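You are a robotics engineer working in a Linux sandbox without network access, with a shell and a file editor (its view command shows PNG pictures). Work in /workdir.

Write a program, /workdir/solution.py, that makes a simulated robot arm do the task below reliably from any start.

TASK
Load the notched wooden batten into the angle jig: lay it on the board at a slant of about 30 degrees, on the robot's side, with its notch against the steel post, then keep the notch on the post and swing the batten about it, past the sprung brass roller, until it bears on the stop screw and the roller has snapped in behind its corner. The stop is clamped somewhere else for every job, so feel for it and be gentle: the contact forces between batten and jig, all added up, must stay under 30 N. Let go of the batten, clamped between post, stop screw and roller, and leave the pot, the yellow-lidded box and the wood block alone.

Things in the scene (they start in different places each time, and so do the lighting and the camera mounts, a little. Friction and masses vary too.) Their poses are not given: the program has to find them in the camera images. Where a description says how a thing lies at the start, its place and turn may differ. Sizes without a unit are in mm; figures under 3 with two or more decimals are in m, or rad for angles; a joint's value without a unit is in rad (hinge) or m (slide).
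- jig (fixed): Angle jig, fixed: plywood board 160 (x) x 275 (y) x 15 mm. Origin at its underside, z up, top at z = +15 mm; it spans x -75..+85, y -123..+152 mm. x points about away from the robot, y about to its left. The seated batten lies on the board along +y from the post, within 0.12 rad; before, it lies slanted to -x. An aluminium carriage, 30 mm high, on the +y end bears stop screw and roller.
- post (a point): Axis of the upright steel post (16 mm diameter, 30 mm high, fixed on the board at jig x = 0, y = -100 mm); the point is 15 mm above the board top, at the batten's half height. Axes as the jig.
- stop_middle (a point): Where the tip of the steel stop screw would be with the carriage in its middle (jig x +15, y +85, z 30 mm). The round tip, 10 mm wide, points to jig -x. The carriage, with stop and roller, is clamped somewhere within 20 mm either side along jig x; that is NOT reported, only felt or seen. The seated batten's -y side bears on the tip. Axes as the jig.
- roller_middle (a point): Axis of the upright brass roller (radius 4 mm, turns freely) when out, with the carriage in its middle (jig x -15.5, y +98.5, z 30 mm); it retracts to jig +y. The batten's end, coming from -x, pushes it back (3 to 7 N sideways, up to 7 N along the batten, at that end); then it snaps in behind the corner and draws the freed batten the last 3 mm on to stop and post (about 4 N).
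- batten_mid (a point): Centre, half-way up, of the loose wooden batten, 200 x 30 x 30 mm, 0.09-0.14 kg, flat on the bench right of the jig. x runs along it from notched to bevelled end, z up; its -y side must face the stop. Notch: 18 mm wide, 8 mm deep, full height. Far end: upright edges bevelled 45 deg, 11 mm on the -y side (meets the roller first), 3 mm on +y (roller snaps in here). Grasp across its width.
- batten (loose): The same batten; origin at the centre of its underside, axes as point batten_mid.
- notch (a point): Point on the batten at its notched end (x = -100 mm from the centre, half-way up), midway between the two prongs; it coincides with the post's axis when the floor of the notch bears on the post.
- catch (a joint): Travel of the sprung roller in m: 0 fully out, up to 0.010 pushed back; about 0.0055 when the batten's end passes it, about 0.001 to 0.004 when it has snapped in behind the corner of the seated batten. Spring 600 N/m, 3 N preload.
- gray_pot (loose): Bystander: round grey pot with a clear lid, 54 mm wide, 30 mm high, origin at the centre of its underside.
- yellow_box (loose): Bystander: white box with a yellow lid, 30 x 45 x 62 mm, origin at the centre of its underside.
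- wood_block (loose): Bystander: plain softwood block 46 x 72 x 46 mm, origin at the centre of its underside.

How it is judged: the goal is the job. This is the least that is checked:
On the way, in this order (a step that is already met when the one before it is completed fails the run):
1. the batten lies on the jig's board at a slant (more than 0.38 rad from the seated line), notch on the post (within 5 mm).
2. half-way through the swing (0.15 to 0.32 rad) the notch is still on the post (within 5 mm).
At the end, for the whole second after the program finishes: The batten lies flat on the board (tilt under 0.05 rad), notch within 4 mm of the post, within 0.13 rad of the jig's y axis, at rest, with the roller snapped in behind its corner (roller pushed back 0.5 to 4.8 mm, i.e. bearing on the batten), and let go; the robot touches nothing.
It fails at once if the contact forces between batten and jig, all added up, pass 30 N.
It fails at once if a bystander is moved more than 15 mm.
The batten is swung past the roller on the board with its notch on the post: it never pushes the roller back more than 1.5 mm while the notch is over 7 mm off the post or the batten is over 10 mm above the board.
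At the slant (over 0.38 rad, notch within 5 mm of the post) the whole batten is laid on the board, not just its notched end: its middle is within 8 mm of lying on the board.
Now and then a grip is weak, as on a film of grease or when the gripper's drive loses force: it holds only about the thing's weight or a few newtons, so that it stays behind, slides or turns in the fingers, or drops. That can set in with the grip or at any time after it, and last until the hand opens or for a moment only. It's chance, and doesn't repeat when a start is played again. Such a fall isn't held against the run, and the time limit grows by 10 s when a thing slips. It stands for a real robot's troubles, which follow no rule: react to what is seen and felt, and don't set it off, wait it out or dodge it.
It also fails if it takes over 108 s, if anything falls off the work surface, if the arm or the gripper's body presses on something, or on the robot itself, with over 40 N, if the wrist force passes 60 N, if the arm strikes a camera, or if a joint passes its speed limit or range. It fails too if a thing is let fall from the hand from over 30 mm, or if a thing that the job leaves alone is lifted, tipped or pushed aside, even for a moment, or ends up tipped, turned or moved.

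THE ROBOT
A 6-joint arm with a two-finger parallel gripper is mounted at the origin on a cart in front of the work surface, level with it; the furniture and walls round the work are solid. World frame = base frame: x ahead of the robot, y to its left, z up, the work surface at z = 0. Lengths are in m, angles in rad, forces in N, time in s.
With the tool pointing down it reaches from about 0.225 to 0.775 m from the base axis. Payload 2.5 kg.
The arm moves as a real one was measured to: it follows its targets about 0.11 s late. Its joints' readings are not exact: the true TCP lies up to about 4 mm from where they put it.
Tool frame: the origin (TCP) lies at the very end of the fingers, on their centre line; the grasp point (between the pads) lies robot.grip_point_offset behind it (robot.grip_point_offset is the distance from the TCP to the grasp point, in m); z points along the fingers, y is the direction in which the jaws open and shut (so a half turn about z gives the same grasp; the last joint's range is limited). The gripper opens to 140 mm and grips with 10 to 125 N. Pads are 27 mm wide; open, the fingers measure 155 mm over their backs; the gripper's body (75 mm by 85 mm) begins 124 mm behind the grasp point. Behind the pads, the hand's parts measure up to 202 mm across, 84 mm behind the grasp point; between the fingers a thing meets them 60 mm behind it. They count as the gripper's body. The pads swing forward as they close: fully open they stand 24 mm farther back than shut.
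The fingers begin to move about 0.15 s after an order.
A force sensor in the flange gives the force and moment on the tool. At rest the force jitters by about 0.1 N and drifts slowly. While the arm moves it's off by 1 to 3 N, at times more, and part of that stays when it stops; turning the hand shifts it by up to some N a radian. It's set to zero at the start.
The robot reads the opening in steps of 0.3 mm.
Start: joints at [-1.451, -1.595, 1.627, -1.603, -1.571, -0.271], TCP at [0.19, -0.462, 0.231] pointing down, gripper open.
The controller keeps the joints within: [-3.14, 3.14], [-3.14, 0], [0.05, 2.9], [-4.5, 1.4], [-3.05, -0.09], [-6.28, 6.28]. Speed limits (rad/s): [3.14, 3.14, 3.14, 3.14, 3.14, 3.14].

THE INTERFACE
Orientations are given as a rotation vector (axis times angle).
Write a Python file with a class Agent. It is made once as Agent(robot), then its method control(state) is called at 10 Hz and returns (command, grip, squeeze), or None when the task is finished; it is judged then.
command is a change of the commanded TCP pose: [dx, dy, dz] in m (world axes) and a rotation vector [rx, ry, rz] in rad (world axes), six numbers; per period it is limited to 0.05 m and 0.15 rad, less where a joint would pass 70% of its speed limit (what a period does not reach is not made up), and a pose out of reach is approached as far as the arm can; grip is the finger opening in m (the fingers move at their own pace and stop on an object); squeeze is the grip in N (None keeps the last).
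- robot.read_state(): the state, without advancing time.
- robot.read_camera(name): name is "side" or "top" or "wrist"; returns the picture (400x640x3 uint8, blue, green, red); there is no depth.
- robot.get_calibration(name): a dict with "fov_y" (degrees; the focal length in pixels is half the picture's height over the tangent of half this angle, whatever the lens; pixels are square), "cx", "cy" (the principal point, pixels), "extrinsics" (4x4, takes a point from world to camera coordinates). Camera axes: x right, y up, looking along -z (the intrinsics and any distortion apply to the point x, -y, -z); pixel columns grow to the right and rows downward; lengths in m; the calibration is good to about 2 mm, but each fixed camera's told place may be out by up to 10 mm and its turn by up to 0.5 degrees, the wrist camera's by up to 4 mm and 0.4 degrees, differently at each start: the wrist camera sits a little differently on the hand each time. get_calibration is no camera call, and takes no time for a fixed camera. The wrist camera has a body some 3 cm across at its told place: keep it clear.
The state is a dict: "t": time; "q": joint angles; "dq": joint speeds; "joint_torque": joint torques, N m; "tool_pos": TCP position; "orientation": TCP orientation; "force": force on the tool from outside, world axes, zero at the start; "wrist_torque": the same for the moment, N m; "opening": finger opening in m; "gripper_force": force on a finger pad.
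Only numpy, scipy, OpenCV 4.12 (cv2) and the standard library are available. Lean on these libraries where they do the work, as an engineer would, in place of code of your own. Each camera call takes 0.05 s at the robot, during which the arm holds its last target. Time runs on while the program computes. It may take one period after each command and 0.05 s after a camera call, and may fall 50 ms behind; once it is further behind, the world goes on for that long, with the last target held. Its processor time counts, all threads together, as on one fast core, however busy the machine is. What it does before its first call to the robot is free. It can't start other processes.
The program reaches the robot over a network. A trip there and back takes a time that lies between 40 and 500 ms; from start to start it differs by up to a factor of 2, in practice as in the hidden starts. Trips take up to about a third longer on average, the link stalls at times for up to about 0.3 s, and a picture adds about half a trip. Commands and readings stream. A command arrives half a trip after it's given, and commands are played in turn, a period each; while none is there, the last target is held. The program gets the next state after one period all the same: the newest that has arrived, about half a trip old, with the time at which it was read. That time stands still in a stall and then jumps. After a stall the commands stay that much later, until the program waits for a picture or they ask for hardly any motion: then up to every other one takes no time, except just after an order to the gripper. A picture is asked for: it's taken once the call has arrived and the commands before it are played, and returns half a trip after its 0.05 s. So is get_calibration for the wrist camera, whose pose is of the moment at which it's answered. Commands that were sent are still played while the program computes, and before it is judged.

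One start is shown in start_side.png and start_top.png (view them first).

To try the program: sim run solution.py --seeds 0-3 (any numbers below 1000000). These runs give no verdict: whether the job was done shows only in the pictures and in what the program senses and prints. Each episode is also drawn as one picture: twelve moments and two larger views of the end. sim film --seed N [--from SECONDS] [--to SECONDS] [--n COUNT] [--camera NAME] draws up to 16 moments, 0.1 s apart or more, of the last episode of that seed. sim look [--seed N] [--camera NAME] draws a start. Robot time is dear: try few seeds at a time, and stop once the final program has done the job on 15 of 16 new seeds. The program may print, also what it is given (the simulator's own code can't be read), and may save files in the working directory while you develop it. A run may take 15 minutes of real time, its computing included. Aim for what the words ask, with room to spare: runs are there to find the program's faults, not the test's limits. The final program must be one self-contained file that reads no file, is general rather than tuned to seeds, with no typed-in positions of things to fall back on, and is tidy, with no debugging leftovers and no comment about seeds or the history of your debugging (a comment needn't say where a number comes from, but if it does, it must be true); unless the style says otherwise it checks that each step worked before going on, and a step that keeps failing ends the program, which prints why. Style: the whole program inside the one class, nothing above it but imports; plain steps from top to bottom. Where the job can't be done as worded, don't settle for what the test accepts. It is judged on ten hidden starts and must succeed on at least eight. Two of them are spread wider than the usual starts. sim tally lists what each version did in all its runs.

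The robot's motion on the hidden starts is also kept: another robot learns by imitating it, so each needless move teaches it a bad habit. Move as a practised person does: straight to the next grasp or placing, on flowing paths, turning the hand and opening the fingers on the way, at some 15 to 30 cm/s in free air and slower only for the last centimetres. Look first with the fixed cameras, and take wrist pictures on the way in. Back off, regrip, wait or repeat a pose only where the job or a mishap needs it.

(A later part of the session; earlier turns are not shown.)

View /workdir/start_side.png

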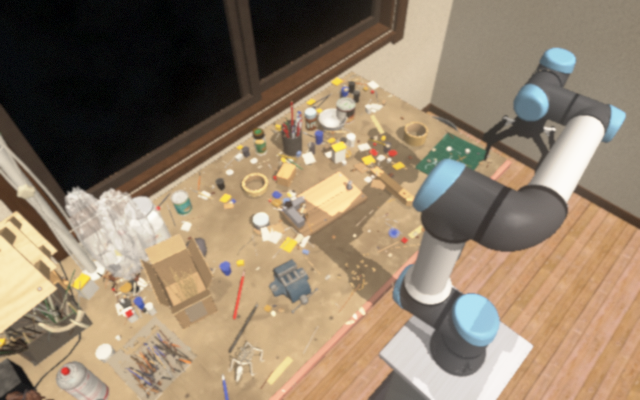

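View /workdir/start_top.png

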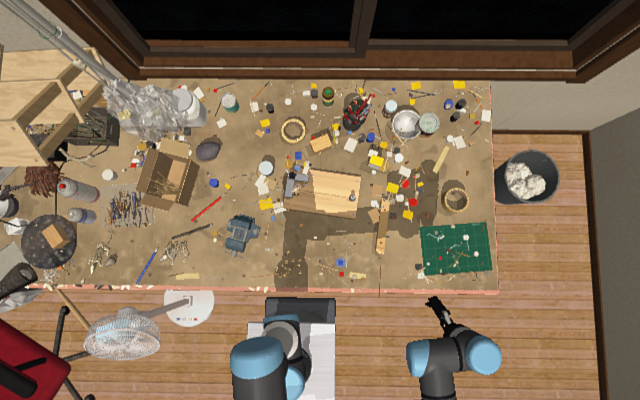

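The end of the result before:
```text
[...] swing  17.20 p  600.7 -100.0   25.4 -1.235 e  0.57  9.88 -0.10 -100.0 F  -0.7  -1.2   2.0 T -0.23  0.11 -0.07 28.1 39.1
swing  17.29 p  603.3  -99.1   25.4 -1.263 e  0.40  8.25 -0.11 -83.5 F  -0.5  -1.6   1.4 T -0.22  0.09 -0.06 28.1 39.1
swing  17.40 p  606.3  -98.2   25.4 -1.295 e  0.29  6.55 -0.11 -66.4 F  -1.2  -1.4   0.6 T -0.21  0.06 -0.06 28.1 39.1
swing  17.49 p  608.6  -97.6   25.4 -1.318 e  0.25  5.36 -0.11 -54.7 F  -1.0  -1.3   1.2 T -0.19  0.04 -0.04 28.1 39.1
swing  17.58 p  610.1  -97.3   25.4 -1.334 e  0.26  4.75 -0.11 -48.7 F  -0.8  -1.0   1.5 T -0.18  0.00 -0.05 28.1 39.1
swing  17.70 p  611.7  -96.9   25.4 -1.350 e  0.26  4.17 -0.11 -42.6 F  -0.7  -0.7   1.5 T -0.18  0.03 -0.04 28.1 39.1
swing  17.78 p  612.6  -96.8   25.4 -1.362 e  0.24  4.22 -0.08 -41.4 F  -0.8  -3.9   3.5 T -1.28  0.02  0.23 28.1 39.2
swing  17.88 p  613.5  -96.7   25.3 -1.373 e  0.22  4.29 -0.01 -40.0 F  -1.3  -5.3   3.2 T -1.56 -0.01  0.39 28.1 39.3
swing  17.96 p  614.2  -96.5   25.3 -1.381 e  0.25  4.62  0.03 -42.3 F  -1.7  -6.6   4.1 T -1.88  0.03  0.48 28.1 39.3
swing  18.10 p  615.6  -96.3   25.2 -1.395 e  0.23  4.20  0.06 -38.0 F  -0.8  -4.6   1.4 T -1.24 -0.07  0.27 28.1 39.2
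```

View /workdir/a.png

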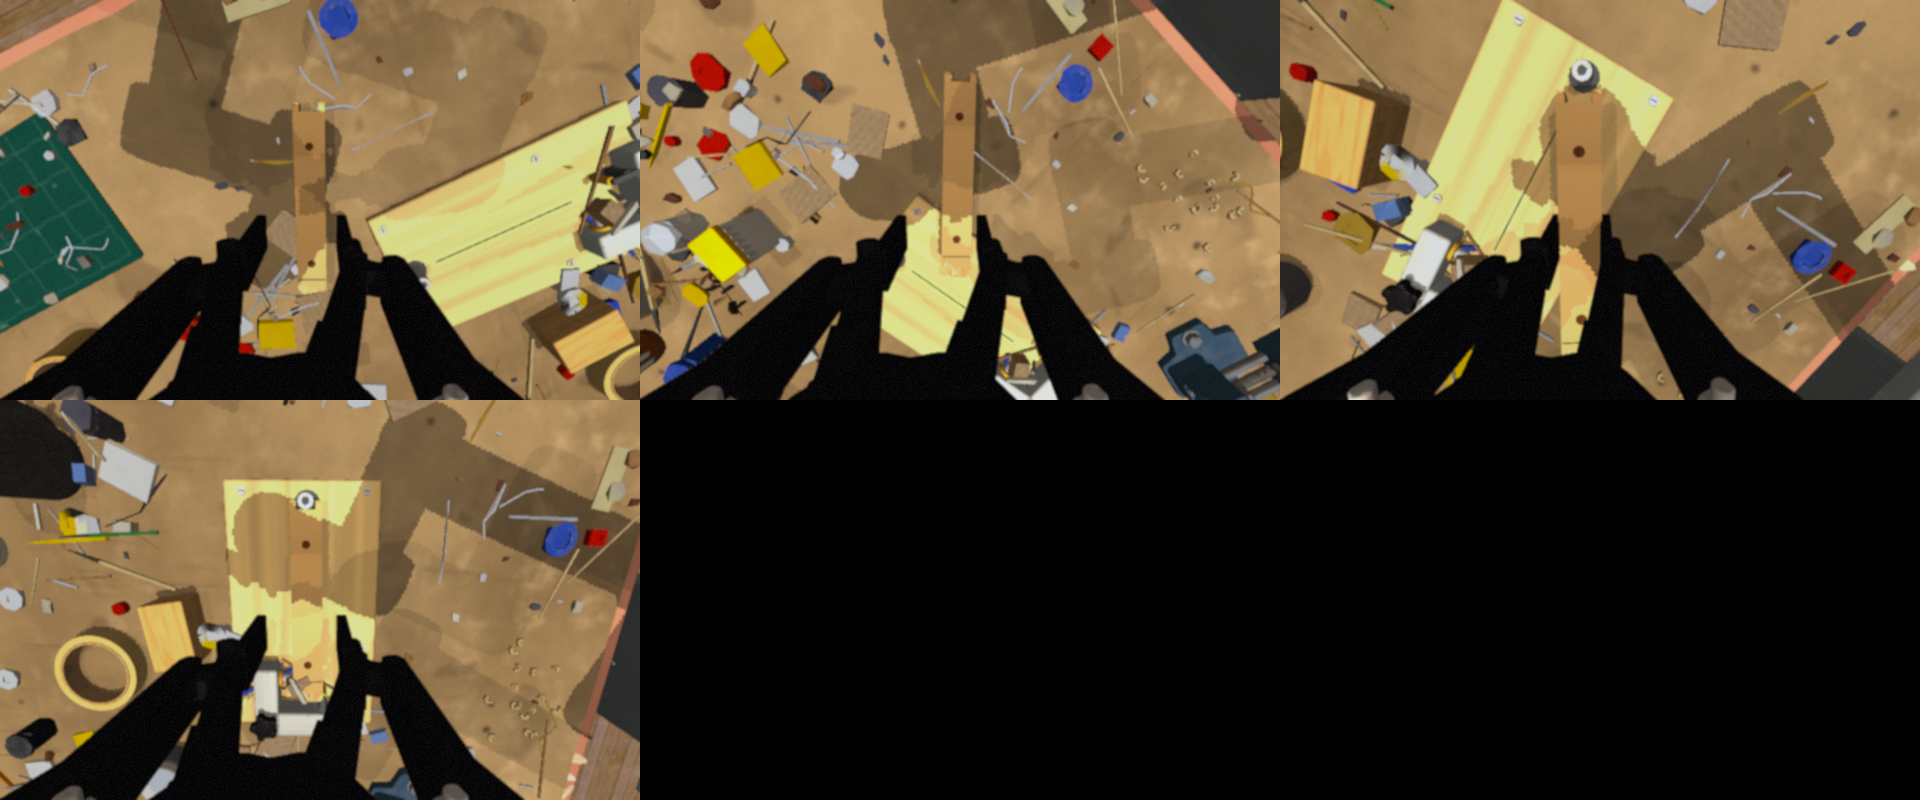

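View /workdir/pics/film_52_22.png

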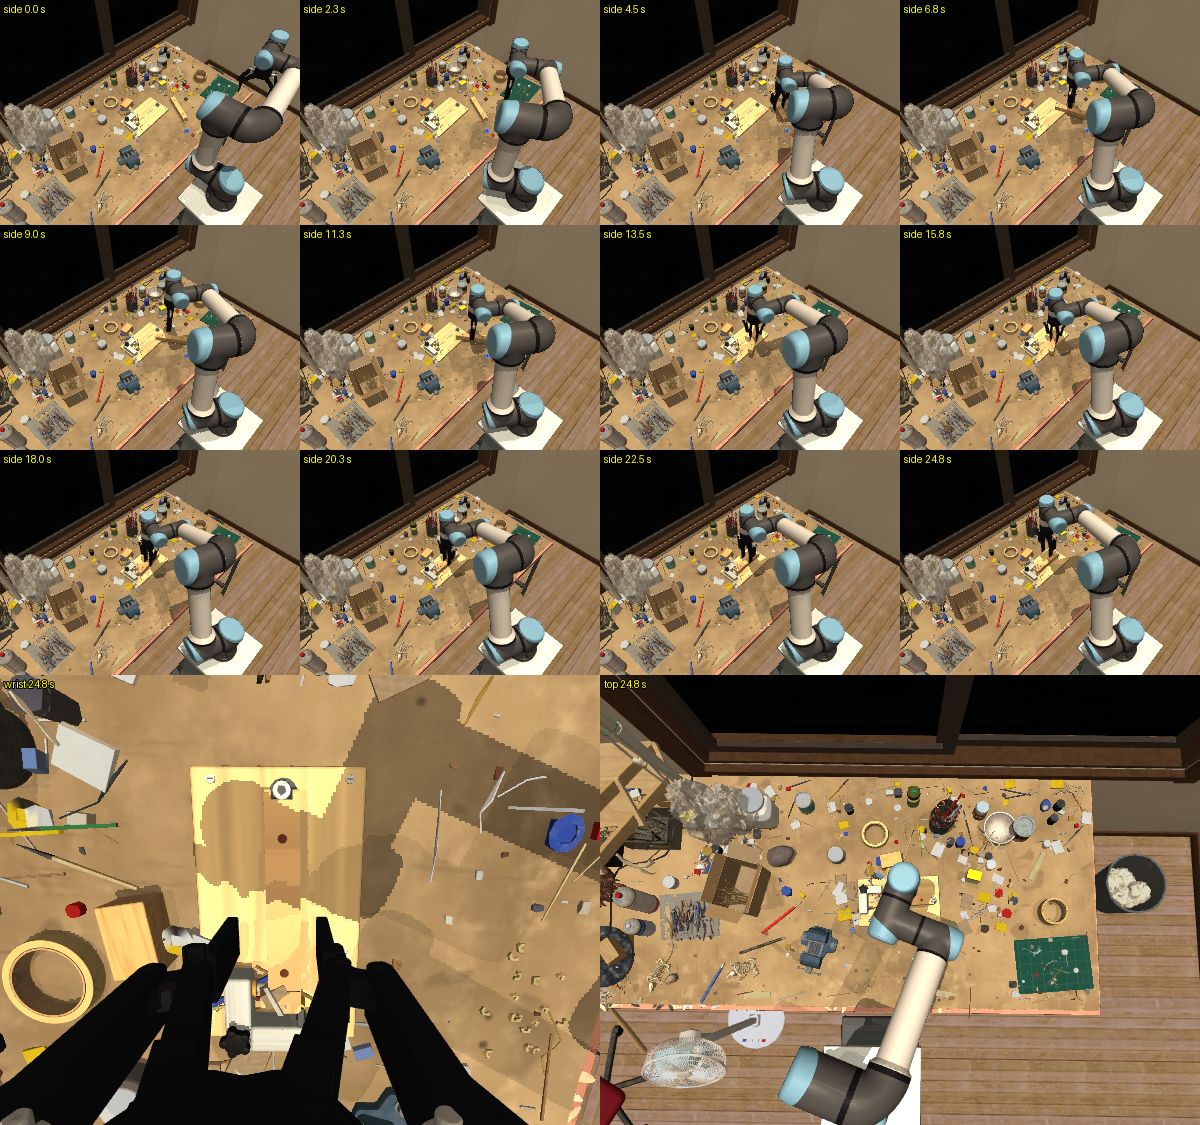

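```bash
cd /workdir; cat > motion.txt <<'E'
    def __init__(self, robot):
        self.robot = robot
        self.steps = self.job()
        self.target, self.last_move = np.zeros(4), np.zeros(4)
        self.grip = self.OPEN
        self.laid = self.stop_felt = self.snap_felt = False

    def control(self, state):
        self.state = state
        try:
            return next(self.steps, None)
        except self.GiveUp as reason:
            print("Giving up:", reason)
            return None

    # ------------------------------------------------------------------ the job

    def job(self):
        seen, evidence = self.survey()
        batten, view = yield from self.look_at_batten(seen, evidence, 0.03)
        self.jig[:2] += np.clip(batten[:2] - seen[:2], -0.025, 0.025)     # the top camera's error
        self.post = self.place(self.jig, self.POST)[0]
        for _ in range(self.TRIES):
            try:
                already_laid = self.laid and self.is_on_post(batten, view)
                yield from self.grasp(batten)
                if not already_laid:
                    yield from self.carry()
                    yield from self.lay_on_post()
                yield from self.swing()
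            except self.Mishap as mishap:
                print(f"At {self.state['t']:.1f} s {mishap}.")
            yield from self.let_go()
            batten, view = yield from self.look_at_batten(self.last_held, 0.3, 0.12)
            if self.is_seated(batten, view):
                print("The batten is clamped between post, stop screw and roller.")
                return
        raise self.GiveUp(f"the batten is not seated after {self.TRIES} tries")

    def survey(self):
        """Finds jig, carriage and batten from above, and calibrates the wrist camera."""
        self.home = self.target = self.hand()
        self.top_projection = self.projection(self.robot.get_calibration("top"))
        for _ in range(3):
            top = self.make_view(self.robot.read_camera("top"), self.top_projection)
            self.jig, shift, jig_score = self.find_jig(top)
            batten, score = self.find_batten(top, self.THICKNESS, self.BENCH_CENTRE, self.BENCH_HALF, 0.003)
            if jig_score > 0.6 and score > 0.35:
                break
        else:
            raise self.GiveUp("the top camera does not show both jig and batten")
        self.seated_yaw = self.jig[2] - np.pi / 2
        self.stop_slant = -shift / self.POST_TO_STOP
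        evidence = self.notch_evidence(top, self.THICKNESS, batten)

        image = self.robot.read_camera("wrist")
        self.eye = self.calibrate_wrist(image, self.robot.get_calibration("wrist"), self.state)
        view = self.wrist_view(image)
        closer, score = self.find_batten(view, self.THICKNESS, batten[:2], 0.03, 0.0015, batten[2])
        if score > 0.5:
            closer[2] = self.nearest(closer[2], batten[2], np.pi)
            evidence += self.notch_evidence(view, self.THICKNESS, closer)
        return batten + [0, 0, np.pi * (evidence < 0)], abs(evidence)

    def look_at_batten(self, guess, evidence, doubt):
        """Goes above the batten and measures it.

        doubt is how far off the guess may be, evidence how sure it is of which end is notched.
        """
        for _ in range(4):
            yield from self.glide((self.above(guess, self.rest_height(guess) + self.LOOK_HEIGHT), self.FREE_SPEED, 0))
            view = yield from self.look()
            batten, top, score = self.measure_batten(view, guess, doubt)
            as_guessed = np.hypot(*(batten - guess)[:2]) < 0.025 and abs(batten[2] - guess[2]) < 0.1
            if score < (0.6 if as_guessed else 0.78):
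                batten, top, score = self.measure_batten(view, guess, 0.25)
                if score < 0.78:
                    guess, evidence = yield from self.search_from_top()
                    continue
            self.note(look=score / 1000, off=batten - guess)
            self.rest = self.rest_height(batten)
            self.level = np.clip(top - self.rest - self.THICKNESS, -0.003, 0.004)   # how much too high things look
            evidence += self.notch_evidence(view, top, batten)
            batten[2] += np.pi * (evidence < 0)
            off = self.above(batten, 0) - self.target
            if np.hypot(*off[:2]) < 0.03 and abs(off[3]) < 0.2:
                return batten, view
            guess, evidence = batten, abs(evidence)
        raise self.GiveUp("the wrist camera does not find the batten lying face up")

    def search_from_top(self):
        """Takes the arm out of the top camera's way and finds a batten that went astray."""
        yield from self.glide((self.home, self.FREE_SPEED, 0))
        top = self.make_view(self.robot.read_camera("top"), self.top_projection)
        batten, score = self.find_batten(top, self.THICKNESS, self.BENCH_CENTRE, self.BENCH_HALF, 0.003)
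        if score < 0.35:
            raise self.GiveUp("the batten is nowhere to be seen lying face up")
        evidence = self.notch_evidence(top, self.THICKNESS, batten)
        return batten + [0, 0, np.pi * (evidence < 0)], abs(evidence)

    def grasp(self, batten):
        """Grips the batten in the middle, higher up if a fingertip would meet the board."""
        fingers = self.place(batten, list(itertools.product((-0.016, 0.016), (-0.038, 0.038))))
        floor = self.BOARD_TOP - 0.002 if self.over_board(fingers).any() else 0
        pose = self.above(batten, max(self.rest, floor) + self.TIP_HEIGHT)
        self.last_held, self.hold_height = batten, pose[2] - self.rest
        self.faltered, self.weak_periods = False, 0
        yield from self.glide((pose + [0, 0, 0.04, 0], 0.25, 4), (pose, 0.12, 0))
        self.tare()
        for _ in range(2):
            self.grip = 0
            if (yield from self.wait_for(self.holds_firmly, 1.5)):
                return
            yield from self.open_fingers()
        raise self.Mishap("the fingers did not get a firm grip")

    def carry(self):
        """Lifts the batten and brings it, turning, to hover at the slant just short of the post."""
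        hover = self.about_post(self.SLANT, 0.118, 0, self.HOVER_HEIGHT + self.hold_height)
        near = np.hypot(*(hover - self.target)[:2]) < 0.03 and abs(hover[3] - self.target[3]) < 0.2
        height = hover[2] if near else self.CARRY_HEIGHT + self.hold_height
        yield from self.glide(([*self.target[:2], height, self.target[3]], 0.2, 3),
                              ([*hover[:2], height, hover[3]], self.FREE_SPEED, 5),
                              (hover, 0.1, 0), until=self.check_still_held)

    def lay_on_post(self):
        """Brings the notch to the post, just over the board, then feels for the post and the board."""
        for attempt in range(3):
            view = yield from self.look()
            if attempt == 0:
                self.tare()
            reach, side, z = yield from self.sight_post(view)
            before = self.state

            def disturbed():
                self.check_still_held()
                return (abs(self.state["opening"] - before["opening"]) > 0.0004
                        or abs(self.state["gripper_force"] - before["gripper_force"]) > 3.5
                        or np.abs(self.loads()).max() > 8)

            if (yield from self.glide((self.about_post(self.SLANT, reach + 0.011, side, z + 0.003), 0.1, 2),
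                                      (self.about_post(self.SLANT, reach, side, z), 0.03, 0), until=disturbed)):
                break
            yield from self.glide((self.target + [0, 0, 0.005, 0], 0.1, 0))
        else:
            yield from self.set_down(self.target[2])
            raise self.Mishap("the batten does not come down cleanly")

        nearest, lowest = reach - 0.005, self.BOARD_TOP + self.hold_height - 0.004
        on_post = on_board = False
        lifts = []
        while not (on_post and on_board):
            self.check_grip()
            _, reach_now, _, z_now = self.hand_about_post()
            along, prong, _, lift = self.loads()
            lifts.append(lift)
            if not on_board and (lift > np.median(lifts[-12:]) + 2.2 or lift > 5):
                on_board, z = True, z_now + 0.0001
                self.note(board=z_now - lowest - 0.004, faltered=self.faltered)
            elif not on_board:
                z -= self.creep(z_now - z, 0.0006, 0.00012)
            if not on_post and along > 0.7:
                on_post, reach = True, reach_now - 0.0002
                self.note(post=reach_now - nearest - 0.005)
            elif not on_post:
                reach -= self.creep(reach_now - reach, 0.0007, 0.0002)
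            side += self.give_way(prong)
            if z < lowest or reach < nearest:
                raise self.Mishap("the post or the board was not felt where it was seen")
            yield from self.step(self.about_post(self.SLANT, reach, side, z))
        self.laid = True

    def sight_post(self, view):
        """Measures the held batten and the post in one picture.

        Gives the reach, side and height of the hand at which the batten is just short of touching.
        """
        self.check_still_held()
        top = self.hand()[2] - self.hold_height + self.THICKNESS + self.level
        held, seen_top, score = max((self.fit_batten(view, self.last_held, top - drop) for drop in (0, 0.012)),
                                    key=lambda fit: fit[2])
        reach, side = self.to_frame(self.hand()[[0, 1, 3]], self.place(held, self.NOTCH))[0]
        sunk = top - seen_top - 0.0005
        allowance = max(sunk + 0.0015, 0.005) if self.faltered else 1.3 * max(sunk - 0.001, 0)
        z = self.BOARD_TOP + self.hold_height + 0.002 + allowance
        post, match = self.find_post(view, self.post, 0.03)
        self.note(sunk=sunk, level=self.level, notch=[reach, side], score=score, match=match, dpost=post - self.post, ev=self.notch_evidence(view, seen_top, held))

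        if score < 0.5:
            trouble, z = "the batten is not seen in its place in the fingers", z + 0.015
        elif not -0.006 < sunk < 0.010 or abs(reach + self.NOTCH[0]) > 0.008:
            trouble, z = "the batten has slipped too far in the fingers", z + 0.003
        elif 0 < self.rest < self.BOARD_TOP:
            trouble, z = "the batten was picked up leaning and needs a level grip", z + 0.003
        elif match < 0.5 or self.notch_evidence(view, seen_top, held) < -0.45:
            trouble = "notch and post are not seen facing each other"
        elif not (yield from self.wait_for(self.holds_firmly, 0.3)):
            trouble = "the grip has gone weak"
        else:
            self.post = post
            return reach + 0.0008, side, z
        yield from self.set_down(z)
        raise self.Mishap(trouble)

    def swing(self):
        """Turns the batten about the post, feeling for the roller, its snap and the stop."""
        slant, reach, side, z = self.hand_about_post(self.target)
        nearest = reach - 0.004
        roller = self.ROLLER_SLANT + self.ROLLER_RATE * self.stop_slant
        safe = self.stop_slant + 0.035      # no stop is expected above this slant
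        before_roller, snapped = slant > roller + 0.03, False
        previous, speed = slant, 0
        while True:
            self.check_grip()
            now = self.hand_about_post()[0]
            along, prong, resistance, lift = self.loads()
            if self.holds_firmly():
                before_roller = before_roller and now > roller - 0.045
                if before_roller and resistance > 2.2 and now < roller + 0.05:
                    before_roller = False
                    self.note(roller=np.array([previous, now]) - roller)
                    safe = (max(now, previous - 0.008) - self.ROLLER_SLANT) / self.ROLLER_RATE + 0.004
                previous = now
                if not before_roller and now < safe + 0.02:
                    snapped = snapped or resistance < -0.7      # the roller pulls the batten on
                    if resistance > (0.3 if snapped else 4):
                        break
            if np.abs([resistance, along, prong]).max() > 11 or now < self.stop_slant - 0.07:
                yield from self.step(self.about_post(now, reach, side, z))
                raise self.Mishap("the swing is blocked or finds no stop")

            # Readings come late, so the target leads them by less than the way from roller to stop,
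            # and near the stop by no more than makes a few newtons on contact.
            lead = 0.004 + 0.001 * max(-resistance, 0) if snapped else 0.008
            goal = min(max(safe, min(now - 0.1, 0.15)), now - lead)
            fastest = 0.010 + np.clip(0.25 * (slant - roller - 0.01), 0, 0.02)
            speed = np.clip(0.4 * (slant - goal), 0, min(fastest, speed + 0.006))
            slant -= speed

            # Keep the notch lightly on the post and the batten lightly on the board.
            reach = max(reach + 1e-5 * (along - 1.3) - 3e-5 * (along < 0.3), nearest)
            side += self.give_way(prong)
            z += 2e-5 * (lift > 5)
            yield from self.step(self.about_post(slant, reach, side, z))
        self.note(stop=now - self.stop_slant, snapped=snapped, safe=now - safe)
        self.stop_slant, self.stop_felt, self.snap_felt = now, True, snapped

    def set_down(self, z):
        """Lowers a badly held batten to z and on by feel, so that it can be let go."""
        if z < self.target[2]:
            yield from self.glide(([*self.target[:2], z, self.target[3]], 0.06, 0), until=self.check_still_held)
        lowest = max(self.target[2] - 0.012, self.BOARD_TOP + self.hold_height)
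        while self.target[2] > lowest and self.loads()[3] < 4:
            self.check_still_held()
            down = self.creep(self.hand()[2] - self.target[2], 0.0008, 0.0002)
            yield from self.step(self.target - [0, 0, down, 0])

    def let_go(self):
        if self.is_empty():                 # slow down, and open on the way back
            self.grip = self.OPEN
            for _ in range(2):
                yield from self.step(self.target + self.last_move * [0.5, 0.5, 0, 0.5])
        else:
            yield from self.open_fingers()

    def open_fingers(self):
        self.grip = self.OPEN
        if not (yield from self.wait_for(lambda: self.state["opening"] > self.OPEN - 0.012, 3)):
            raise self.GiveUp("the fingers do not open")

    # ------------------------------------------------------------------ checks

    def is_on_post(self, batten, view):
        post, match = self.find_post(view, self.post, 0.012)
        if match > 0.5:
            self.post = post
        self.note(gap=self.to_frame(batten, self.post)[0] - self.NOTCH, match=match)
        return np.linalg.norm(self.place(batten, self.NOTCH)[0] - self.post) < 0.0035

    def is_seated(self, batten, view):
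        """The stop was felt, and the freed batten has stayed there with its notch on the post."""
        short = self.nearest(batten[2] + np.pi - self.seated_yaw - self.stop_slant, 0)
        self.note(short=short)
        return self.stop_felt and self.is_on_post(batten, view) and abs(short) < (0.05 if self.snap_felt else 0.02)

    def is_empty(self):
        return self.state["opening"] < 0.024

    def holds_firmly(self):
        return (not self.is_empty() and self.state["opening"] < 0.0325
                and self.state["gripper_force"] > 0.75 * self.SQUEEZE)

    def check_still_held(self):
        """Also keeps track of where the batten is, and of whether the grip has faltered."""
        if self.is_empty():
            raise self.Mishap("the batten has left the fingers")
        self.faltered |= not 0.7 < self.state["gripper_force"] / self.SQUEEZE < 1.12
        x, y, _, yaw = self.hand()
        self.last_held = np.array([x, y, yaw + np.pi])

    def check_grip(self):
        """For a batten on the board, where a moment's weakness does no harm."""
        self.check_still_held()
        self.weak_periods = 0 if self.holds_firmly() else self.weak_periods + 1
        if self.weak_periods > 4:
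            raise self.Mishap("the grip has gone weak")

    # ------------------------------------------------------------------ feeling

    def wrench(self):
        moment = Rotation.from_euler("z", -self.hand()[3]).apply(self.state["wrist_torque"])
        return np.array([*moment, self.state["force"][2]])

    def tare(self):
        self.zero = self.wrench()

    def loads(self):
        """Newtons on the batten: along it, sideways at the notch, against the swing at the far end, and up.

        The first three are worked out from the moment, which drifts far less than the force.
        """
        mx, my, mz, lift = self.wrench() - self.zero
        sideways = mx / self.LEVER
        resistance = (mz + self.NOTCH[0] * sideways) / self.POST_TO_STOP
        return np.array([my / self.LEVER, sideways + resistance, resistance, lift])

    @staticmethod
    def creep(ahead, lead, fastest):
        """Next step of a feeling move whose target is ahead of the reading and may be so by lead at most."""
        return np.clip(0.4 * (lead - ahead), 0, fastest)

    @staticmethod
    def give_way(prong):
        """Sideways step that relieves a prong pressing on the post."""
        return -2e-5 * np.clip(prong - np.clip(prong, -1, 1), -4, 4)

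    # ------------------------------------------------------------------ geometry

    @staticmethod
    def nearest(angle, to, period=2 * np.pi):
        return angle - period * np.round((angle - to) / period)

    @staticmethod
    def place(pose, points):
        """World x, y of points given in the frame(s) pose = (x, y, yaw)."""
        pose, points = np.asarray(pose)[..., None, :], np.atleast_2d(points)
        c, s = np.cos(pose[..., 2]), np.sin(pose[..., 2])
        return np.stack([pose[..., 0] + c * points[:, 0] - s * points[:, 1],
                         pose[..., 1] + s * points[:, 0] + c * points[:, 1]], axis=-1)

    def to_frame(self, pose, points):
        return self.place([0, 0, -pose[2]], np.atleast_2d(points) - pose[:2])

    @staticmethod
    def tool_frame(state):
        frame = np.eye(4)
        frame[:3, :3] = Rotation.from_rotvec(state["orientation"]).as_matrix()
        frame[:3, 3] = state["tool_pos"]
        return frame

    def hand(self):
        """The hand's pose as last read."""
        frame = self.tool_frame(self.state)
        return np.array([*frame[:3, 3], self.nearest(np.arctan2(frame[1, 0], frame[0, 0]), self.target[3])])

    def above(self, batten, z):
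        """Hand pose over the batten's middle, with the camera towards the notch."""
        between = (self.target[3] + self.seated_yaw + self.SLANT) / 2
        return np.array([*batten[:2], z, self.nearest(batten[2] + np.pi, between)])

    def about_post(self, slant, reach, side, z):
        """Hand pose that has the post at (reach, side) in its own frame."""
        yaw = self.seated_yaw + slant
        return np.array([*self.place([*self.post, yaw], [-reach, -side])[0], z, yaw])

    def hand_about_post(self, pose=None):
        """The inverse of about_post, by default for the pose that was last read."""
        x, y, z, yaw = self.hand() if pose is None else pose
        return yaw - self.seated_yaw, *self.to_frame([x, y, yaw], self.post)[0], z

    def over_board(self, points):
        local = self.to_frame(self.jig, points)
        return ((local > self.BOARD_OUTLINE[0]) & (local < self.BOARD_OUTLINE[2])).all(axis=1)

    def rest_height(self, batten):
        """Height of the underside's middle: on the bench, leaning on the board's edge, or on the board."""
        share = self.over_board(self.place(batten, np.c_[np.linspace(-0.095, 0.095, 20), np.zeros(20)])).mean()
        return 0 if share == 0 else self.BOARD_TOP * min(0.5 / max(1 - share, 0.01), 1)

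    # ------------------------------------------------------------------ moving

    def step(self, target):
        self.last_move = target - self.target
        self.target = np.array(target)
        yield np.array([*self.last_move[:3], 0, 0, self.last_move[3]]), self.grip, self.SQUEEZE

    def wait_for(self, condition, seconds):
        for _ in range(round(10 * seconds)):
            if condition():
                break
            yield from self.step(self.target)
        return condition()

    def glide(self, *legs, until=lambda: False):
        """Smooth move through legs (pose, speed, periods by which the next leg overlaps it).

        Gives False if it was cut short.
        """
        moves, start, pose = np.zeros((200, 4)), 0, self.target
        for goal, speed, overlap in legs:
            change, pose = np.array(goal) - pose, np.array(goal)
            cruise = 10 * max(np.linalg.norm(change[:3]) / speed, abs(change[3]) / self.TURN_SPEED)
            ramp = np.clip(np.sqrt(4 * cruise), 1, 5)
            n = int(np.ceil(max(cruise, ramp) + ramp))
            t = np.arange(n) + 0.5
            rate = np.sin(np.pi / 2 * np.minimum(np.minimum(t, n - t) / ramp, 1)) ** 2
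            moves[start:start + n] += np.outer(rate / rate.sum(), change)
            start += max(n - overlap, 0)
        for move in moves[:np.flatnonzero(moves.any(axis=1)).max(initial=0) + 1]:
            yield from self.step(self.target + move)
            if until():
                return False
        return True

    def look(self):
        """Lets the arm catch up with its target and takes a wrist picture."""
        yield from self.step(self.target)
        image = self.robot.read_camera("wrist")
        self.state = self.robot.read_state()
        return self.wrist_view(image)

E
python3 - <<'E'
from ed import sub
s=open('percep.txt').read()
a=s.index("    @staticmethod\n    def tool_frame");b=s.index("    def calibrate_wrist");s=s[:a]+s[b:]
a=s.index("    @staticmethod\n    def place");b=s.index("    def sample");s=s[:a]+s[b:]
s=s.replace("    @staticmethod\n    def plane",'''    def wrist_view(self, image):
        return self.make_view(image, self.eye @ np.linalg.inv(self.tool_frame(self.state)), has_fingers=True)

    @staticmethod
    def plane''')
open('percep.txt','w').write(s)
sub('head.txt',("    TIP_HEIGHT =","    FREE_SPEED, TURN_SPEED = 0.28, 1.35\n    TIP_HEIGHT ="),
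("    ROLLER_SLANT, ROLLER_RATE = 0.130, 0.852    # the roller is met at ROLLER_SLANT + ROLLER_RATE * the stop's slant\n","    ROLLER_SLANT, ROLLER_RATE = 0.130, 0.852    # the roller is met at ROLLER_SLANT + ROLLER_RATE * stop's slant\n"),
("with the wrist camera over the notch. The slant is the batten's angle to the jig's y axis.","with the wrist camera over the notch. The slant is the batten's angle to the jig's y axis.\n    The steps are generators that yield one command a period."))
sub('percep.txt',("        w, y, z = 0.0127, 0.070, -0.027\n","        w, y, z = 0.0127, 0.070, -0.027     # corner of an open pad's tip\n"),
("        return max((self.fit_batten(view, p, self.rest_height(p) + self.THICKNESS) for p in poses), key=lambda fit: fit[2])","        fits = [self.fit_batten(view, p, self.rest_height(p) + self.THICKNESS) for p in poses]\n        return max(fits, key=lambda fit: fit[2])"))
E
cat > build.sh <<'E'
cat head.txt motion.txt percep.txt > full.py; cat full.py devtail.txt > dev.py; grep -v 'self.note(' full.py > solution.py
E
sh build.sh; awk 'length>120' solution.py; sed -n '1,46p' solution.py; sed -n '/-- pictures/,$p' solution.py; mv d/run_* d/old; sim run dev.py --seeds 30-34 | grep -v -e drawn -e printed -e look -e gap
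```

```text
import itertools

import cv2
import numpy as np
from scipy import ndimage
from scipy.optimize import minimize
from scipy.spatial.transform import Rotation


class Agent:
    """Lays the notched batten on the jig's post and swings it past the roller on to the stop.

    The hand always points down; its pose is (x, y, z, yaw). It holds the batten in the middle
    with the wrist camera over the notch. The slant is the batten's angle to the jig's y axis.
    The steps are generators that yield one command a period.
    """

    class Mishap(Exception):
        """A step did not work: let go, look again and carry on from what is seen."""

    class GiveUp(Exception):
        """The job cannot go on."""

    # Shapes, in m, in the batten's and the jig's own frames.
    BATTEN_OUTLINE = [(-0.1, -0.015), (0.089, -0.015), (0.1, -0.004), (0.1, 0.012), (0.097, 0.015),
                      (-0.1, 0.015), (-0.1, 0.009), (-0.092, 0.009), (-0.092, -0.009), (-0.1, -0.009)]
    BOARD_OUTLINE = [(-0.075, -0.123), (0.085, -0.123), (0.085, 0.152), (-0.075, 0.152)]
    NOTCH, HOLE, THICKNESS = np.array([-0.1, 0]), 0.060, 0.030
    PENCIL = np.c_[np.full(7, 0.078), np.linspace(-0.009, 0.009, 7)]
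    POST, KNOB = np.array([0, -0.100]), np.array([0.0475, 0.131])
    BOARD_TOP, POST_TOP = 0.015, 0.045
    POST_TO_STOP = 0.185
    ROLLER_SLANT, ROLLER_RATE = 0.130, 0.852    # the roller is met at ROLLER_SLANT + ROLLER_RATE * stop's slant
    BENCH_CENTRE, BENCH_HALF = np.array([0.52, -0.15]), 0.36    # the square that is searched

    SLANT = np.radians(30)
    OPEN, SQUEEZE = 0.052, 40
    FREE_SPEED, TURN_SPEED = 0.28, 1.35
    TIP_HEIGHT = 0.007          # fingertips above the batten's underside
    LOOK_HEIGHT = 0.100
    CARRY_HEIGHT = 0.072        # underside of the batten: over the post and every bystander
    HOVER_HEIGHT = 0.052
    LEVER = 0.33                # wrist moment per newton of sideways force on the batten
    TRIES = 6

    def __init__(self, robot):
    # ------------------------------------------------------------------ pictures

    @staticmethod
    def projection(calibration):
        """3x4 matrix from world points to pixels."""
        f = 200 / np.tan(np.radians(calibration["fov_y"]) / 2)
        k = np.array([[f, 0, calibration["cx"]], [0, f, calibration["cy"]], [0, 0, 1]])
        return k @ np.diag([1, -1, -1]) @ np.asarray(calibration["extrinsics"])[:3]

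    def calibrate_wrist(self, image, calibration, state):
        """Projection from the tool frame, corrected by fitting the open pads' outline."""
        told = self.projection(calibration) @ self.tool_frame(state)
        grey = image.mean(axis=2)
        w, y, z = 0.0127, 0.070, -0.027     # corner of an open pad's tip
        edge, normal = [], []
        for s, t in itertools.product((-1, 1), np.linspace(0, 1, 8)):
            edge += [[w, s * (y + 0.0012 + 0.003 * t), z], [0.02 * t - 0.01, s * y, z],
                     [-w, s * y, z - 0.004 - 0.016 * t]]
            normal += [[1, 0, 0], [0, -s, 0], [-0.5, -0.86 * s, 0]]
        edge, normal = np.array(edge), np.array(normal)

        def corrected(p):
            shift = np.eye(4)
            shift[:3, :3] = Rotation.from_euler("z", 10 * p[3]).as_matrix()
            shift[:3, 3] = p[:3]
            return told @ shift

        def cost(p, reach):
            points = np.vstack([edge - reach * normal, edge + reach * normal])
            u = np.c_[points, np.ones(len(points))] @ corrected(p).T
            inner, outer = np.split(ndimage.map_coordinates(grey, (u[:, 1::-1] / u[:, 2:]).T, order=1), 2)
            return (inner - outer).mean()

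        p = np.zeros(4)
        for reach in (0.004, 0.0015, 0.0006):
            p = self.polish(lambda q: cost(q, reach), p, np.full(4, reach / 2))
        return corrected(p) if np.abs(p[:3]).max() < 0.010 else told

    @staticmethod
    def polish(cost, start, steps):
        """Local minimum of cost, found in units of the given steps."""
        n = len(start)
        options = dict(initial_simplex=np.vstack([np.zeros(n), np.eye(n)]), xatol=0.04, fatol=np.inf)
        return start + steps * minimize(lambda u: cost(start + steps * u), np.zeros(n),
                                        method="Nelder-Mead", options=options).x

    @staticmethod
    def make_view(image, projection, has_fingers=False):
        """Picture as log brightness and two log colour ratios; the black fingers are blanked."""
        mix = np.array([[1 / 3, 1 / 3, 1 / 3], [0, -2.5, 2.5], [-1.5, 1.5, 0]], np.float32)
        colour = cv2.transform(np.log(cv2.GaussianBlur(image.astype(np.float32), (3, 3), 0.5) + 12), mix)
        if has_fingers:
            dark = cv2.morphologyEx((image.max(axis=2) < 38).astype(np.uint8), cv2.MORPH_OPEN, np.ones((13, 13)))
            colour[cv2.dilate(dark, np.ones((3, 3))) > 0] = np.nan
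        return dict(image=image, colour=colour, projection=projection)

    def wrist_view(self, image):
        return self.make_view(image, self.eye @ np.linalg.inv(self.tool_frame(self.state)), has_fingers=True)

    @staticmethod
    def plane(view, z):
        """Homography from world x, y at height z to pixels."""
        return view["projection"] @ np.array([[1, 0, 0], [0, 1, 0], [0, 0, z], [0, 0, 1]])

    def sample(self, view, z, poses, *groups):
        """Colours (pose, point, channel) of each group of model points; NaN where unseen."""
        world = self.place(np.atleast_2d(poses), np.vstack(groups)).astype(np.float32)
        pixels = cv2.perspectiveTransform(world, self.plane(view, z))
        colours = cv2.remap(view["colour"], pixels, None, cv2.INTER_LINEAR, borderValue=(np.nan,) * 3)
        return np.split(colours, np.cumsum([len(g) for g in groups])[:-1], axis=1)

    @staticmethod
    def contrast(a, b, half=0.25):
        """Colour difference, squashed into 0..1; 0 where unseen."""
        d = np.nan_to_num(np.sqrt(np.einsum("...i,...i", a - b, a - b)))
        return d / (d + half)

    @staticmethod
    def outline(corners, spacing, reach):
        """Pairs of points just inside and outside an anticlockwise polygon."""
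        inner, outer = [], []
        corners = np.array(corners)
        for a, b in zip(corners, np.roll(corners, -1, axis=0)):
            length = np.linalg.norm(b - a)
            n = max(1, round(length / spacing))
            on = a + np.outer((np.arange(n) + 0.5) / n, b - a)
            out = reach * np.array([b[1] - a[1], a[0] - b[0]]) / length
            inner.append(on - out)
            outer.append(on + out)
        return np.vstack(inner), np.vstack(outer)

    @staticmethod
    def ring(centre, radius, n):
        a = 2 * np.pi * np.arange(n) / n
        return np.asarray(centre) + radius * np.c_[np.cos(a), np.sin(a)]

    def rectify(self, image, view, z, pose, half_size, cell):
        """Square plan view about pose; also the map from its pixels to the world."""
        n = round(half_size / cell)
        to_world = cv2.getAffineTransform(np.float32([[n, n], [n + 1 / cell, n], [n, n + 1 / cell]]),
                                          np.float32(self.place(pose, [[0, 0], [1, 0], [0, 1]])))
        plan = cv2.warpPerspective(image, self.plane(view, z) @ np.vstack([to_world, [0, 0, 1]]),
                                   (2 * n + 1,) * 2, flags=cv2.WARP_INVERSE_MAP | cv2.INTER_LINEAR)
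        return plan, to_world

    def dark_spots(self, view, z, centre, half_size, size, count):
        """World x, y of the most marked dark spots of about the given size."""
        plan, to_world = self.rectify(view["image"][..., 1], view, z, [*centre, 0], half_size, size / 4)
        plan = np.log(plan.astype(np.float32) + 12)
        spot = cv2.GaussianBlur(cv2.morphologyEx(plan, cv2.MORPH_BLACKHAT, np.ones((9, 9))), (0, 0), 1)
        rows, cols = np.nonzero((spot == cv2.dilate(spot, np.ones((5, 5)))) & (spot > 0.06))
        around = cv2.dilate(plan, np.ones((5, 5)))
        best = np.argsort(-(spot + around)[rows, cols])[:count]
        return np.c_[cols[best], rows[best], np.ones(len(best))] @ to_world.T

    def batten_scorer(self, view, reach, spacing):
        """Function that rates batten poses by outline, even colour and the two dark holes."""
        inner, outer = self.outline(self.BATTEN_OUTLINE, spacing, reach)
        xs = np.array([-0.085, -0.072, -0.045, -0.02, 0, 0.02, 0.045, 0.07, 0.087])
        face = np.c_[xs, 0.007 * (-1) ** np.arange(len(xs))]
        holes, rims = (np.vstack([self.ring([x, 0], radius, 4) for x in (-self.HOLE, self.HOLE)])
                       for radius in (0.002, 0.0045 + reach))

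        def score(poses, z):
            a, b, f, hole, rim = self.sample(view, z, poses, inner, outer, face, holes, rims)
            darker = np.clip(np.nan_to_num(rim[..., 0] - hole[..., 0]), -0.1, None).reshape(-1, 2, 4)
            darker /= np.abs(darker) + 0.3
            return (self.contrast(a, b).mean(axis=1) - self.contrast(f[:, 1:], f[:, :-1]).mean(axis=1)
                    + 0.25 * (darker.mean(axis=2) + darker.min(axis=2)).sum(axis=1))
        return score

    def find_batten(self, view, z, centre, half_size, reach, yaw=None):
        """Best batten pose (either way round) near centre, and its score."""
        spots = self.dark_spots(view, z, centre, half_size + self.HOLE, 0.007, 250)
        yaws = np.arange(0, 2 * np.pi, 0.06)
        if yaw is not None:
            yaws = yaws[np.abs(np.sin(yaws - yaw)) < 0.25]
        poses = np.array([[x, y, a] for (x, y), a in itertools.product(spots, yaws)]).reshape(-1, 3)
        poses[:, :2] = self.place(poses, [self.HOLE, 0])[:, 0]
        poses = poses[np.abs(poses[:, :2] - centre).max(axis=1) < half_size]
        if not len(poses):
            return None, 0
        poses = poses[np.argsort(-self.batten_scorer(view, 0.005, 0.03)(poses, z))[:60]]
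        nudges = np.array(list(itertools.product((-0.0015, 0, 0.0015), (-0.0015, 0, 0.0015), (-0.02, 0, 0.02))))
        poses = (poses[:, None] + nudges).reshape(-1, 3)
        pose = poses[np.argmax(self.batten_scorer(view, 0.0035, 0.012)(poses, z))]
        fine = self.batten_scorer(view, reach, 0.006)
        pose = self.polish(lambda p: -fine(p, z)[0], pose, np.array([0.001, 0.001, 0.01]))
        return pose, fine(pose, z)[0]

    def measure_batten(self, view, guess, doubt):
        """Best fit to a lying batten: at the guess itself, or within doubt of it on bench or board."""
        found = [self.find_batten(view, z + self.THICKNESS, guess[:2], doubt, 0.0015)[0] for z in (0, self.BOARD_TOP)]
        poses = [guess] + [np.array([*p[:2], self.nearest(p[2], guess[2], np.pi)]) for p in found if p is not None]
        fits = [self.fit_batten(view, p, self.rest_height(p) + self.THICKNESS) for p in poses]
        return max(fits, key=lambda fit: fit[2])

    def fit_batten(self, view, pose, z):
        """Refines pose (notch at -x) and the height z of the batten's top in a wrist picture.

        It goes by the outline, the holes and the pencil line, so any one of them may be hidden.
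        """
        camera = -np.linalg.solve(view["projection"][:, :3], view["projection"][:, 3])
        ray = np.array([*(pose[:2] - camera[:2]) / (z - camera[2]), 0])

        def scorer(reach):
            inner, outer = self.outline(self.BATTEN_OUTLINE, 0.003, reach)
            deeper, _ = self.outline(self.BATTEN_OUTLINE, 0.003, reach + 0.002)
            holes, rims = (np.vstack([self.ring([x, 0], radius, 16) for x in (-self.HOLE, self.HOLE)])
                           for radius in (max(0.0033 - reach, 0.001), 0.0033 + reach))
            aside = [0.001 + reach, 0]

            def score(p):
                a, b, c, hole, rim, line, before, after = (colours[0] for colours in self.sample(
                    view, z + p[3], p[:3] + p[3] * ray,
                    inner, outer, deeper, holes, rims, self.PENCIL, self.PENCIL - aside, self.PENCIL + aside))
                edges = self.contrast(a, b, 0.15) * (1 - self.contrast(a, c, 0.15))
                darker = np.tanh(np.nan_to_num(rim - hole)[:, 0] / 0.5).reshape(2, 16)
                roundness = np.clip(np.minimum(darker[:, :8], darker[:, 8:]).mean(axis=1), 0, None)
                pencil = np.clip(np.nan_to_num(np.minimum(before, after) - line)[:, 0], 0, 0.2)
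                return 1.5 * edges.mean() + 0.3 * roundness.sum() + 0.15 * np.clip(darker, 0, None).mean() \
                    + 0.5 * np.median(pencil)
            return score

        p = np.array([*pose, 0])
        for reach in (0.002, 0.001):
            score = scorer(reach)
            p = self.polish(lambda q: -score(q), p, reach * np.array([0.7, 0.7, 7, 2]))
        return p[:3] + p[3] * ray, z + p[3], score(p)

    def notch_evidence(self, view, z, pose):
        """Positive if the notch is at the pose's -x end, negative if at the other.

        An end counts as notched if its middle is unlike the wood and its corners are like it,
        so a covered end counts for nothing. The pencil line marks the bevelled end.
        """
        gap = np.c_[np.full(3, -0.0965), [-0.004, 0, 0.004]]
        prongs = np.array([[-0.096, -0.012], [-0.096, 0.012]])
        wood = np.c_[np.full(3, -0.086), [-0.007, 0, 0.007]]
        line = self.PENCIL
        g, p, w, on, before, after = self.sample(view, z, [pose, pose + [0, 0, np.pi]], gap, prongs, wood,
                                                 line, line - [0.005, 0], line + [0.005, 0])
        notched = self.contrast(g, w, 0.15).min(axis=1) - self.contrast(p, w[:, ::2], 0.15).max(axis=1)
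        pencil = np.nan_to_num(np.median(np.minimum(before, after)[..., 0] - on[..., 0], axis=1))
        votes = notched + 3 * np.clip(pencil, 0, 0.1)
        return votes[0] - votes[1]

    def carriage_score(self, view, jigs, shifts):
        """Rates (jig pose, carriage shift) pairs by the pale bars and the black knob."""
        poses = np.array(np.atleast_2d(jigs))
        poses[:, :2] += np.reshape(shifts, (-1, 1)) * np.c_[np.cos(poses[:, 2]), np.sin(poses[:, 2])]
        bars = [[x, 0.133] for x in (-0.024, -0.012, 0, 0.012, 0.022)] + [[0.044, y] for y in (0.08, 0.092, 0.104)]
        disc = np.vstack([self.ring(self.KNOB, r, 8) for r in (0.005, 0.012)])
        bar, knob = (np.nan_to_num(c) for c in self.sample(view, self.POST_TOP, poses, bars, disc))
        return np.tanh(np.median(bar[..., 0], axis=1, keepdims=True) - knob[..., 0]).mean(axis=1) \
            - np.abs(bar[..., 1:]).mean(axis=(1, 2))

    def find_jig(self, view):
        """Jig pose, carriage shift and score, from the knob (a dark spot), the board's outline and the post."""
        washer, round_washer = self.ring(self.POST, 0.009, 8), self.ring(self.POST, 0.018, 8)

        def board_scorer(reach, spacing):
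            inner, outer = self.outline(self.BOARD_OUTLINE, spacing, reach)

            def score(poses):
                a, b, steel, wood = self.sample(view, self.BOARD_TOP, poses, inner, outer, washer, round_washer)
                edge, post = (np.tanh(np.nan_to_num(d[..., 0] + d[..., 2]) / scale).mean(axis=1)
                              for d, scale in ((a - b, 0.3), (wood - steel, 0.6)))
                return edge + 0.3 * post
            return score

        spots = self.dark_spots(view, self.POST_TOP, self.BENCH_CENTRE, self.BENCH_HALF, 0.030, 80)
        knobs = np.array([[x, y, a] for (x, y), a in itertools.product(spots, np.arange(-0.9, 0.9, 0.03))])
        knobs[:, :2] = self.place(knobs, -self.KNOB)[:, 0]
        carriage = self.carriage_score(view, knobs, 0)
        best = np.argsort(-carriage)[:400]
        poses = np.repeat(knobs[best], 11, axis=0)
        poses[:, :2] = self.place(knobs[best], np.c_[np.linspace(-0.02, 0.02, 11), np.zeros(11)]).reshape(-1, 2)
        pose = poses[np.argmax(board_scorer(0.006, 0.02)(poses) + 0.5 * np.repeat(carriage[best], 11))]
        for reach in (0.006, 0.003):
            board = board_scorer(reach, 0.008)
            pose = self.polish(lambda p: -board(p)[0], pose, np.array([0.002, 0.002, 0.015]))
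        shifts = np.linspace(-0.025, 0.025, 101)
        carriage = self.carriage_score(view, np.tile(pose, (len(shifts), 1)), shifts)
        shift = np.average(shifts, weights=np.maximum(carriage - carriage.max() + 0.05, 0))
        return pose, shift, board(pose)[0] + 0.5 * carriage.max()

    def find_post(self, view, near, half_size):
        """World x, y of the post's top, a pale steel ring, and how well it matches."""
        cell = 0.0004
        plan, to_world = self.rectify(view["image"][..., 0], view, self.POST_TOP + self.level,
                                      [*near, 0], half_size + 0.01, cell)
        radius = cell * np.hypot(*np.mgrid[-24:25, -24:25])
        pattern = cv2.GaussianBlur(np.float32((radius > 0.0036) & (radius < 0.008)), (0, 0), 2)
        match = cv2.matchTemplate(plan.astype(np.float32), pattern, cv2.TM_CCOEFF_NORMED)
        _, best, _, (col, row) = cv2.minMaxLoc(match)
        rows, cols = np.nonzero(match > best - 0.04)
        close = np.hypot(rows - row, cols - col) < 5
        weights = match[rows, cols][close] - (best - 0.04)
        peak = np.average(np.c_[cols, rows][close], axis=0, weights=weights)
        return to_world @ [*(peak + 24), 1], best
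seed 30: ran (24.07 s, 0.65 s of it while the program computed)
  peaks (forces smoothed over 0.04 s; joint_speed as a share of its limit): {'wrist_N': 7.06, 'joint_speed': 0.53}
    run_42896.pk
    At 6.4 s the batten has left the fingers.
      7.5 {'short': -2400.8}
      13.1 {'sunk': 0.42, 'level': -2.62, 'notch': [99.21, 0.09], 'score': 1.15, 'match': 0.9, 'dpost': [0.32, 1.08], 'ev': 0.45}
      15.0 {'post': 0.21}
      16.3 {'board': 0.65, 'faltered': 0.0}
      19.2 {'roller': [-6.94, -16.74]}
      20.7 {'stop': -9.7, 'snapped': 1.0, 'safe': 3.84}
      22.5 {'short': -2.03}
    The batten is clamped between post, stop screw and roller.
    weak [(6.0, 'carry', 4), (6.1, 'carry', 3), (6.2, 'carry', 3)] 4
    Fz max 4.4
seed 31: ran (44.23 s, 1.56 s of it while the program computed)
  peaks (forces smoothed over 0.04 s; joint_speed as a share of its limit): {'wrist_N': 12.37, 'joint_speed': 0.55}
    run_43000.pk
    At 20.9 s the batten has left the fingers.
      21.9 {'short': -1953.2}
      26.9 {'sunk': -0.59, 'level': -2.78, 'notch': [99.92, 0.61], 'score': 1.24, 'match': 0.73, 'dpost': [12.78, 23.53], 'ev': 0.27}
      28.6 {'sunk': 6.91, 'level': -2.78, 'notch': [99.06, 2.01], 'score': 1.12, 'match': 0.89, 'dpost': [0.23, -0.36], 'ev': 0.29}
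      29.5 {'post': 2.25}
      32.4 {'board': 6.5, 'faltered': 0.0}
      34.3 {'roller': [65.83, 47.6]}
      40.9 {'stop': -9.07, 'snapped': 1.0, 'safe': -80.95}
      42.7 {'short': 17.15}
    The batten is clamped between post, stop screw and roller.
    weak [(20.5, 'carry', 7), (20.6, 'carry', 7), (20.7, 'carry', 6)] 4
    Fz max 10.7
seed 32: ran (17.99 s, 0.45 s of it while the program computed)
  peaks (forces smoothed over 0.04 s; joint_speed as a share of its limit): {'wrist_N': 6.38, 'joint_speed': 0.56}
    run_43853.pk
      7.8 {'sunk': -0.76, 'level': -2.25, 'notch': [100.51, 0.52], 'score': 1.06, 'match': 0.84, 'dpost': [-0.39, 0.35], 'ev': 0.15}
      10.1 {'post': -0.17}
      10.3 {'board': 1.23, 'faltered': 0.0}
      12.9 {'roller': [10.83, -1.43]}
      14.6 {'stop': 8.15, 'snapped': 1.0, 'safe': 0.82}
      16.4 {'short': 6.51}
    The batten is clamped between post, stop screw and roller.
    weak [] 0
    Fz max 5.1
seed 33: ran (20.85 s, 0.51 s of it while the program computed)
  peaks (forces smoothed over 0.04 s; joint_speed as a share of its limit): {'wrist_N': 7.59, 'joint_speed': 0.54}
    run_44147.pk
      8.1 {'sunk': 1.95, 'level': -2.17, 'notch': [99.64, 0.51], 'score': 1.0, 'match': 0.65, 'dpost': [-0.02, -0.19], 'ev': 0.32}
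      10.3 {'post': -0.15}
      12.3 {'board': 0.69, 'faltered': 0.0}
      14.8 {'roller': [16.88, 4.95]}
      17.5 {'stop': 1.15, 'snapped': 1.0, 'safe': -13.27}
      19.3 {'short': -0.82}
    The batten is clamped between post, stop screw and roller.
    weak [] 0
    Fz max 6.1
seed 34: ran (21.96 s, 0.64 s of it while the program computed)
  peaks (forces smoothed over 0.04 s; joint_speed as a share of its limit): {'wrist_N': 7.07, 'joint_speed': 0.57}
    run_43465.pk
    At 5.2 s the batten has left the fingers.
      6.4 {'short': -1424.91}
      11.1 {'sunk': 0.46, 'level': -1.37, 'notch': [99.6, 0.46], 'score': 0.96, 'match': 0.84, 'dpost': [-1.33, 0.72], 'ev': 0.38}
      13.2 {'post': -0.18}
      14.1 {'board': 0.49, 'faltered': 0.0}
      16.4 {'roller': [9.35, -1.0]}
      18.8 {'stop': -5.43, 'snapped': 1.0, 'safe': -11.01}
      20.4 {'short': 0.38}
    The batten is clamped between post, stop screw and roller.
    weak [(4.6, 'carry', 6), (4.7, 'carry', 4), (4.8, 'carry', 4)] 6
    Fz max 4.5
5 run
```

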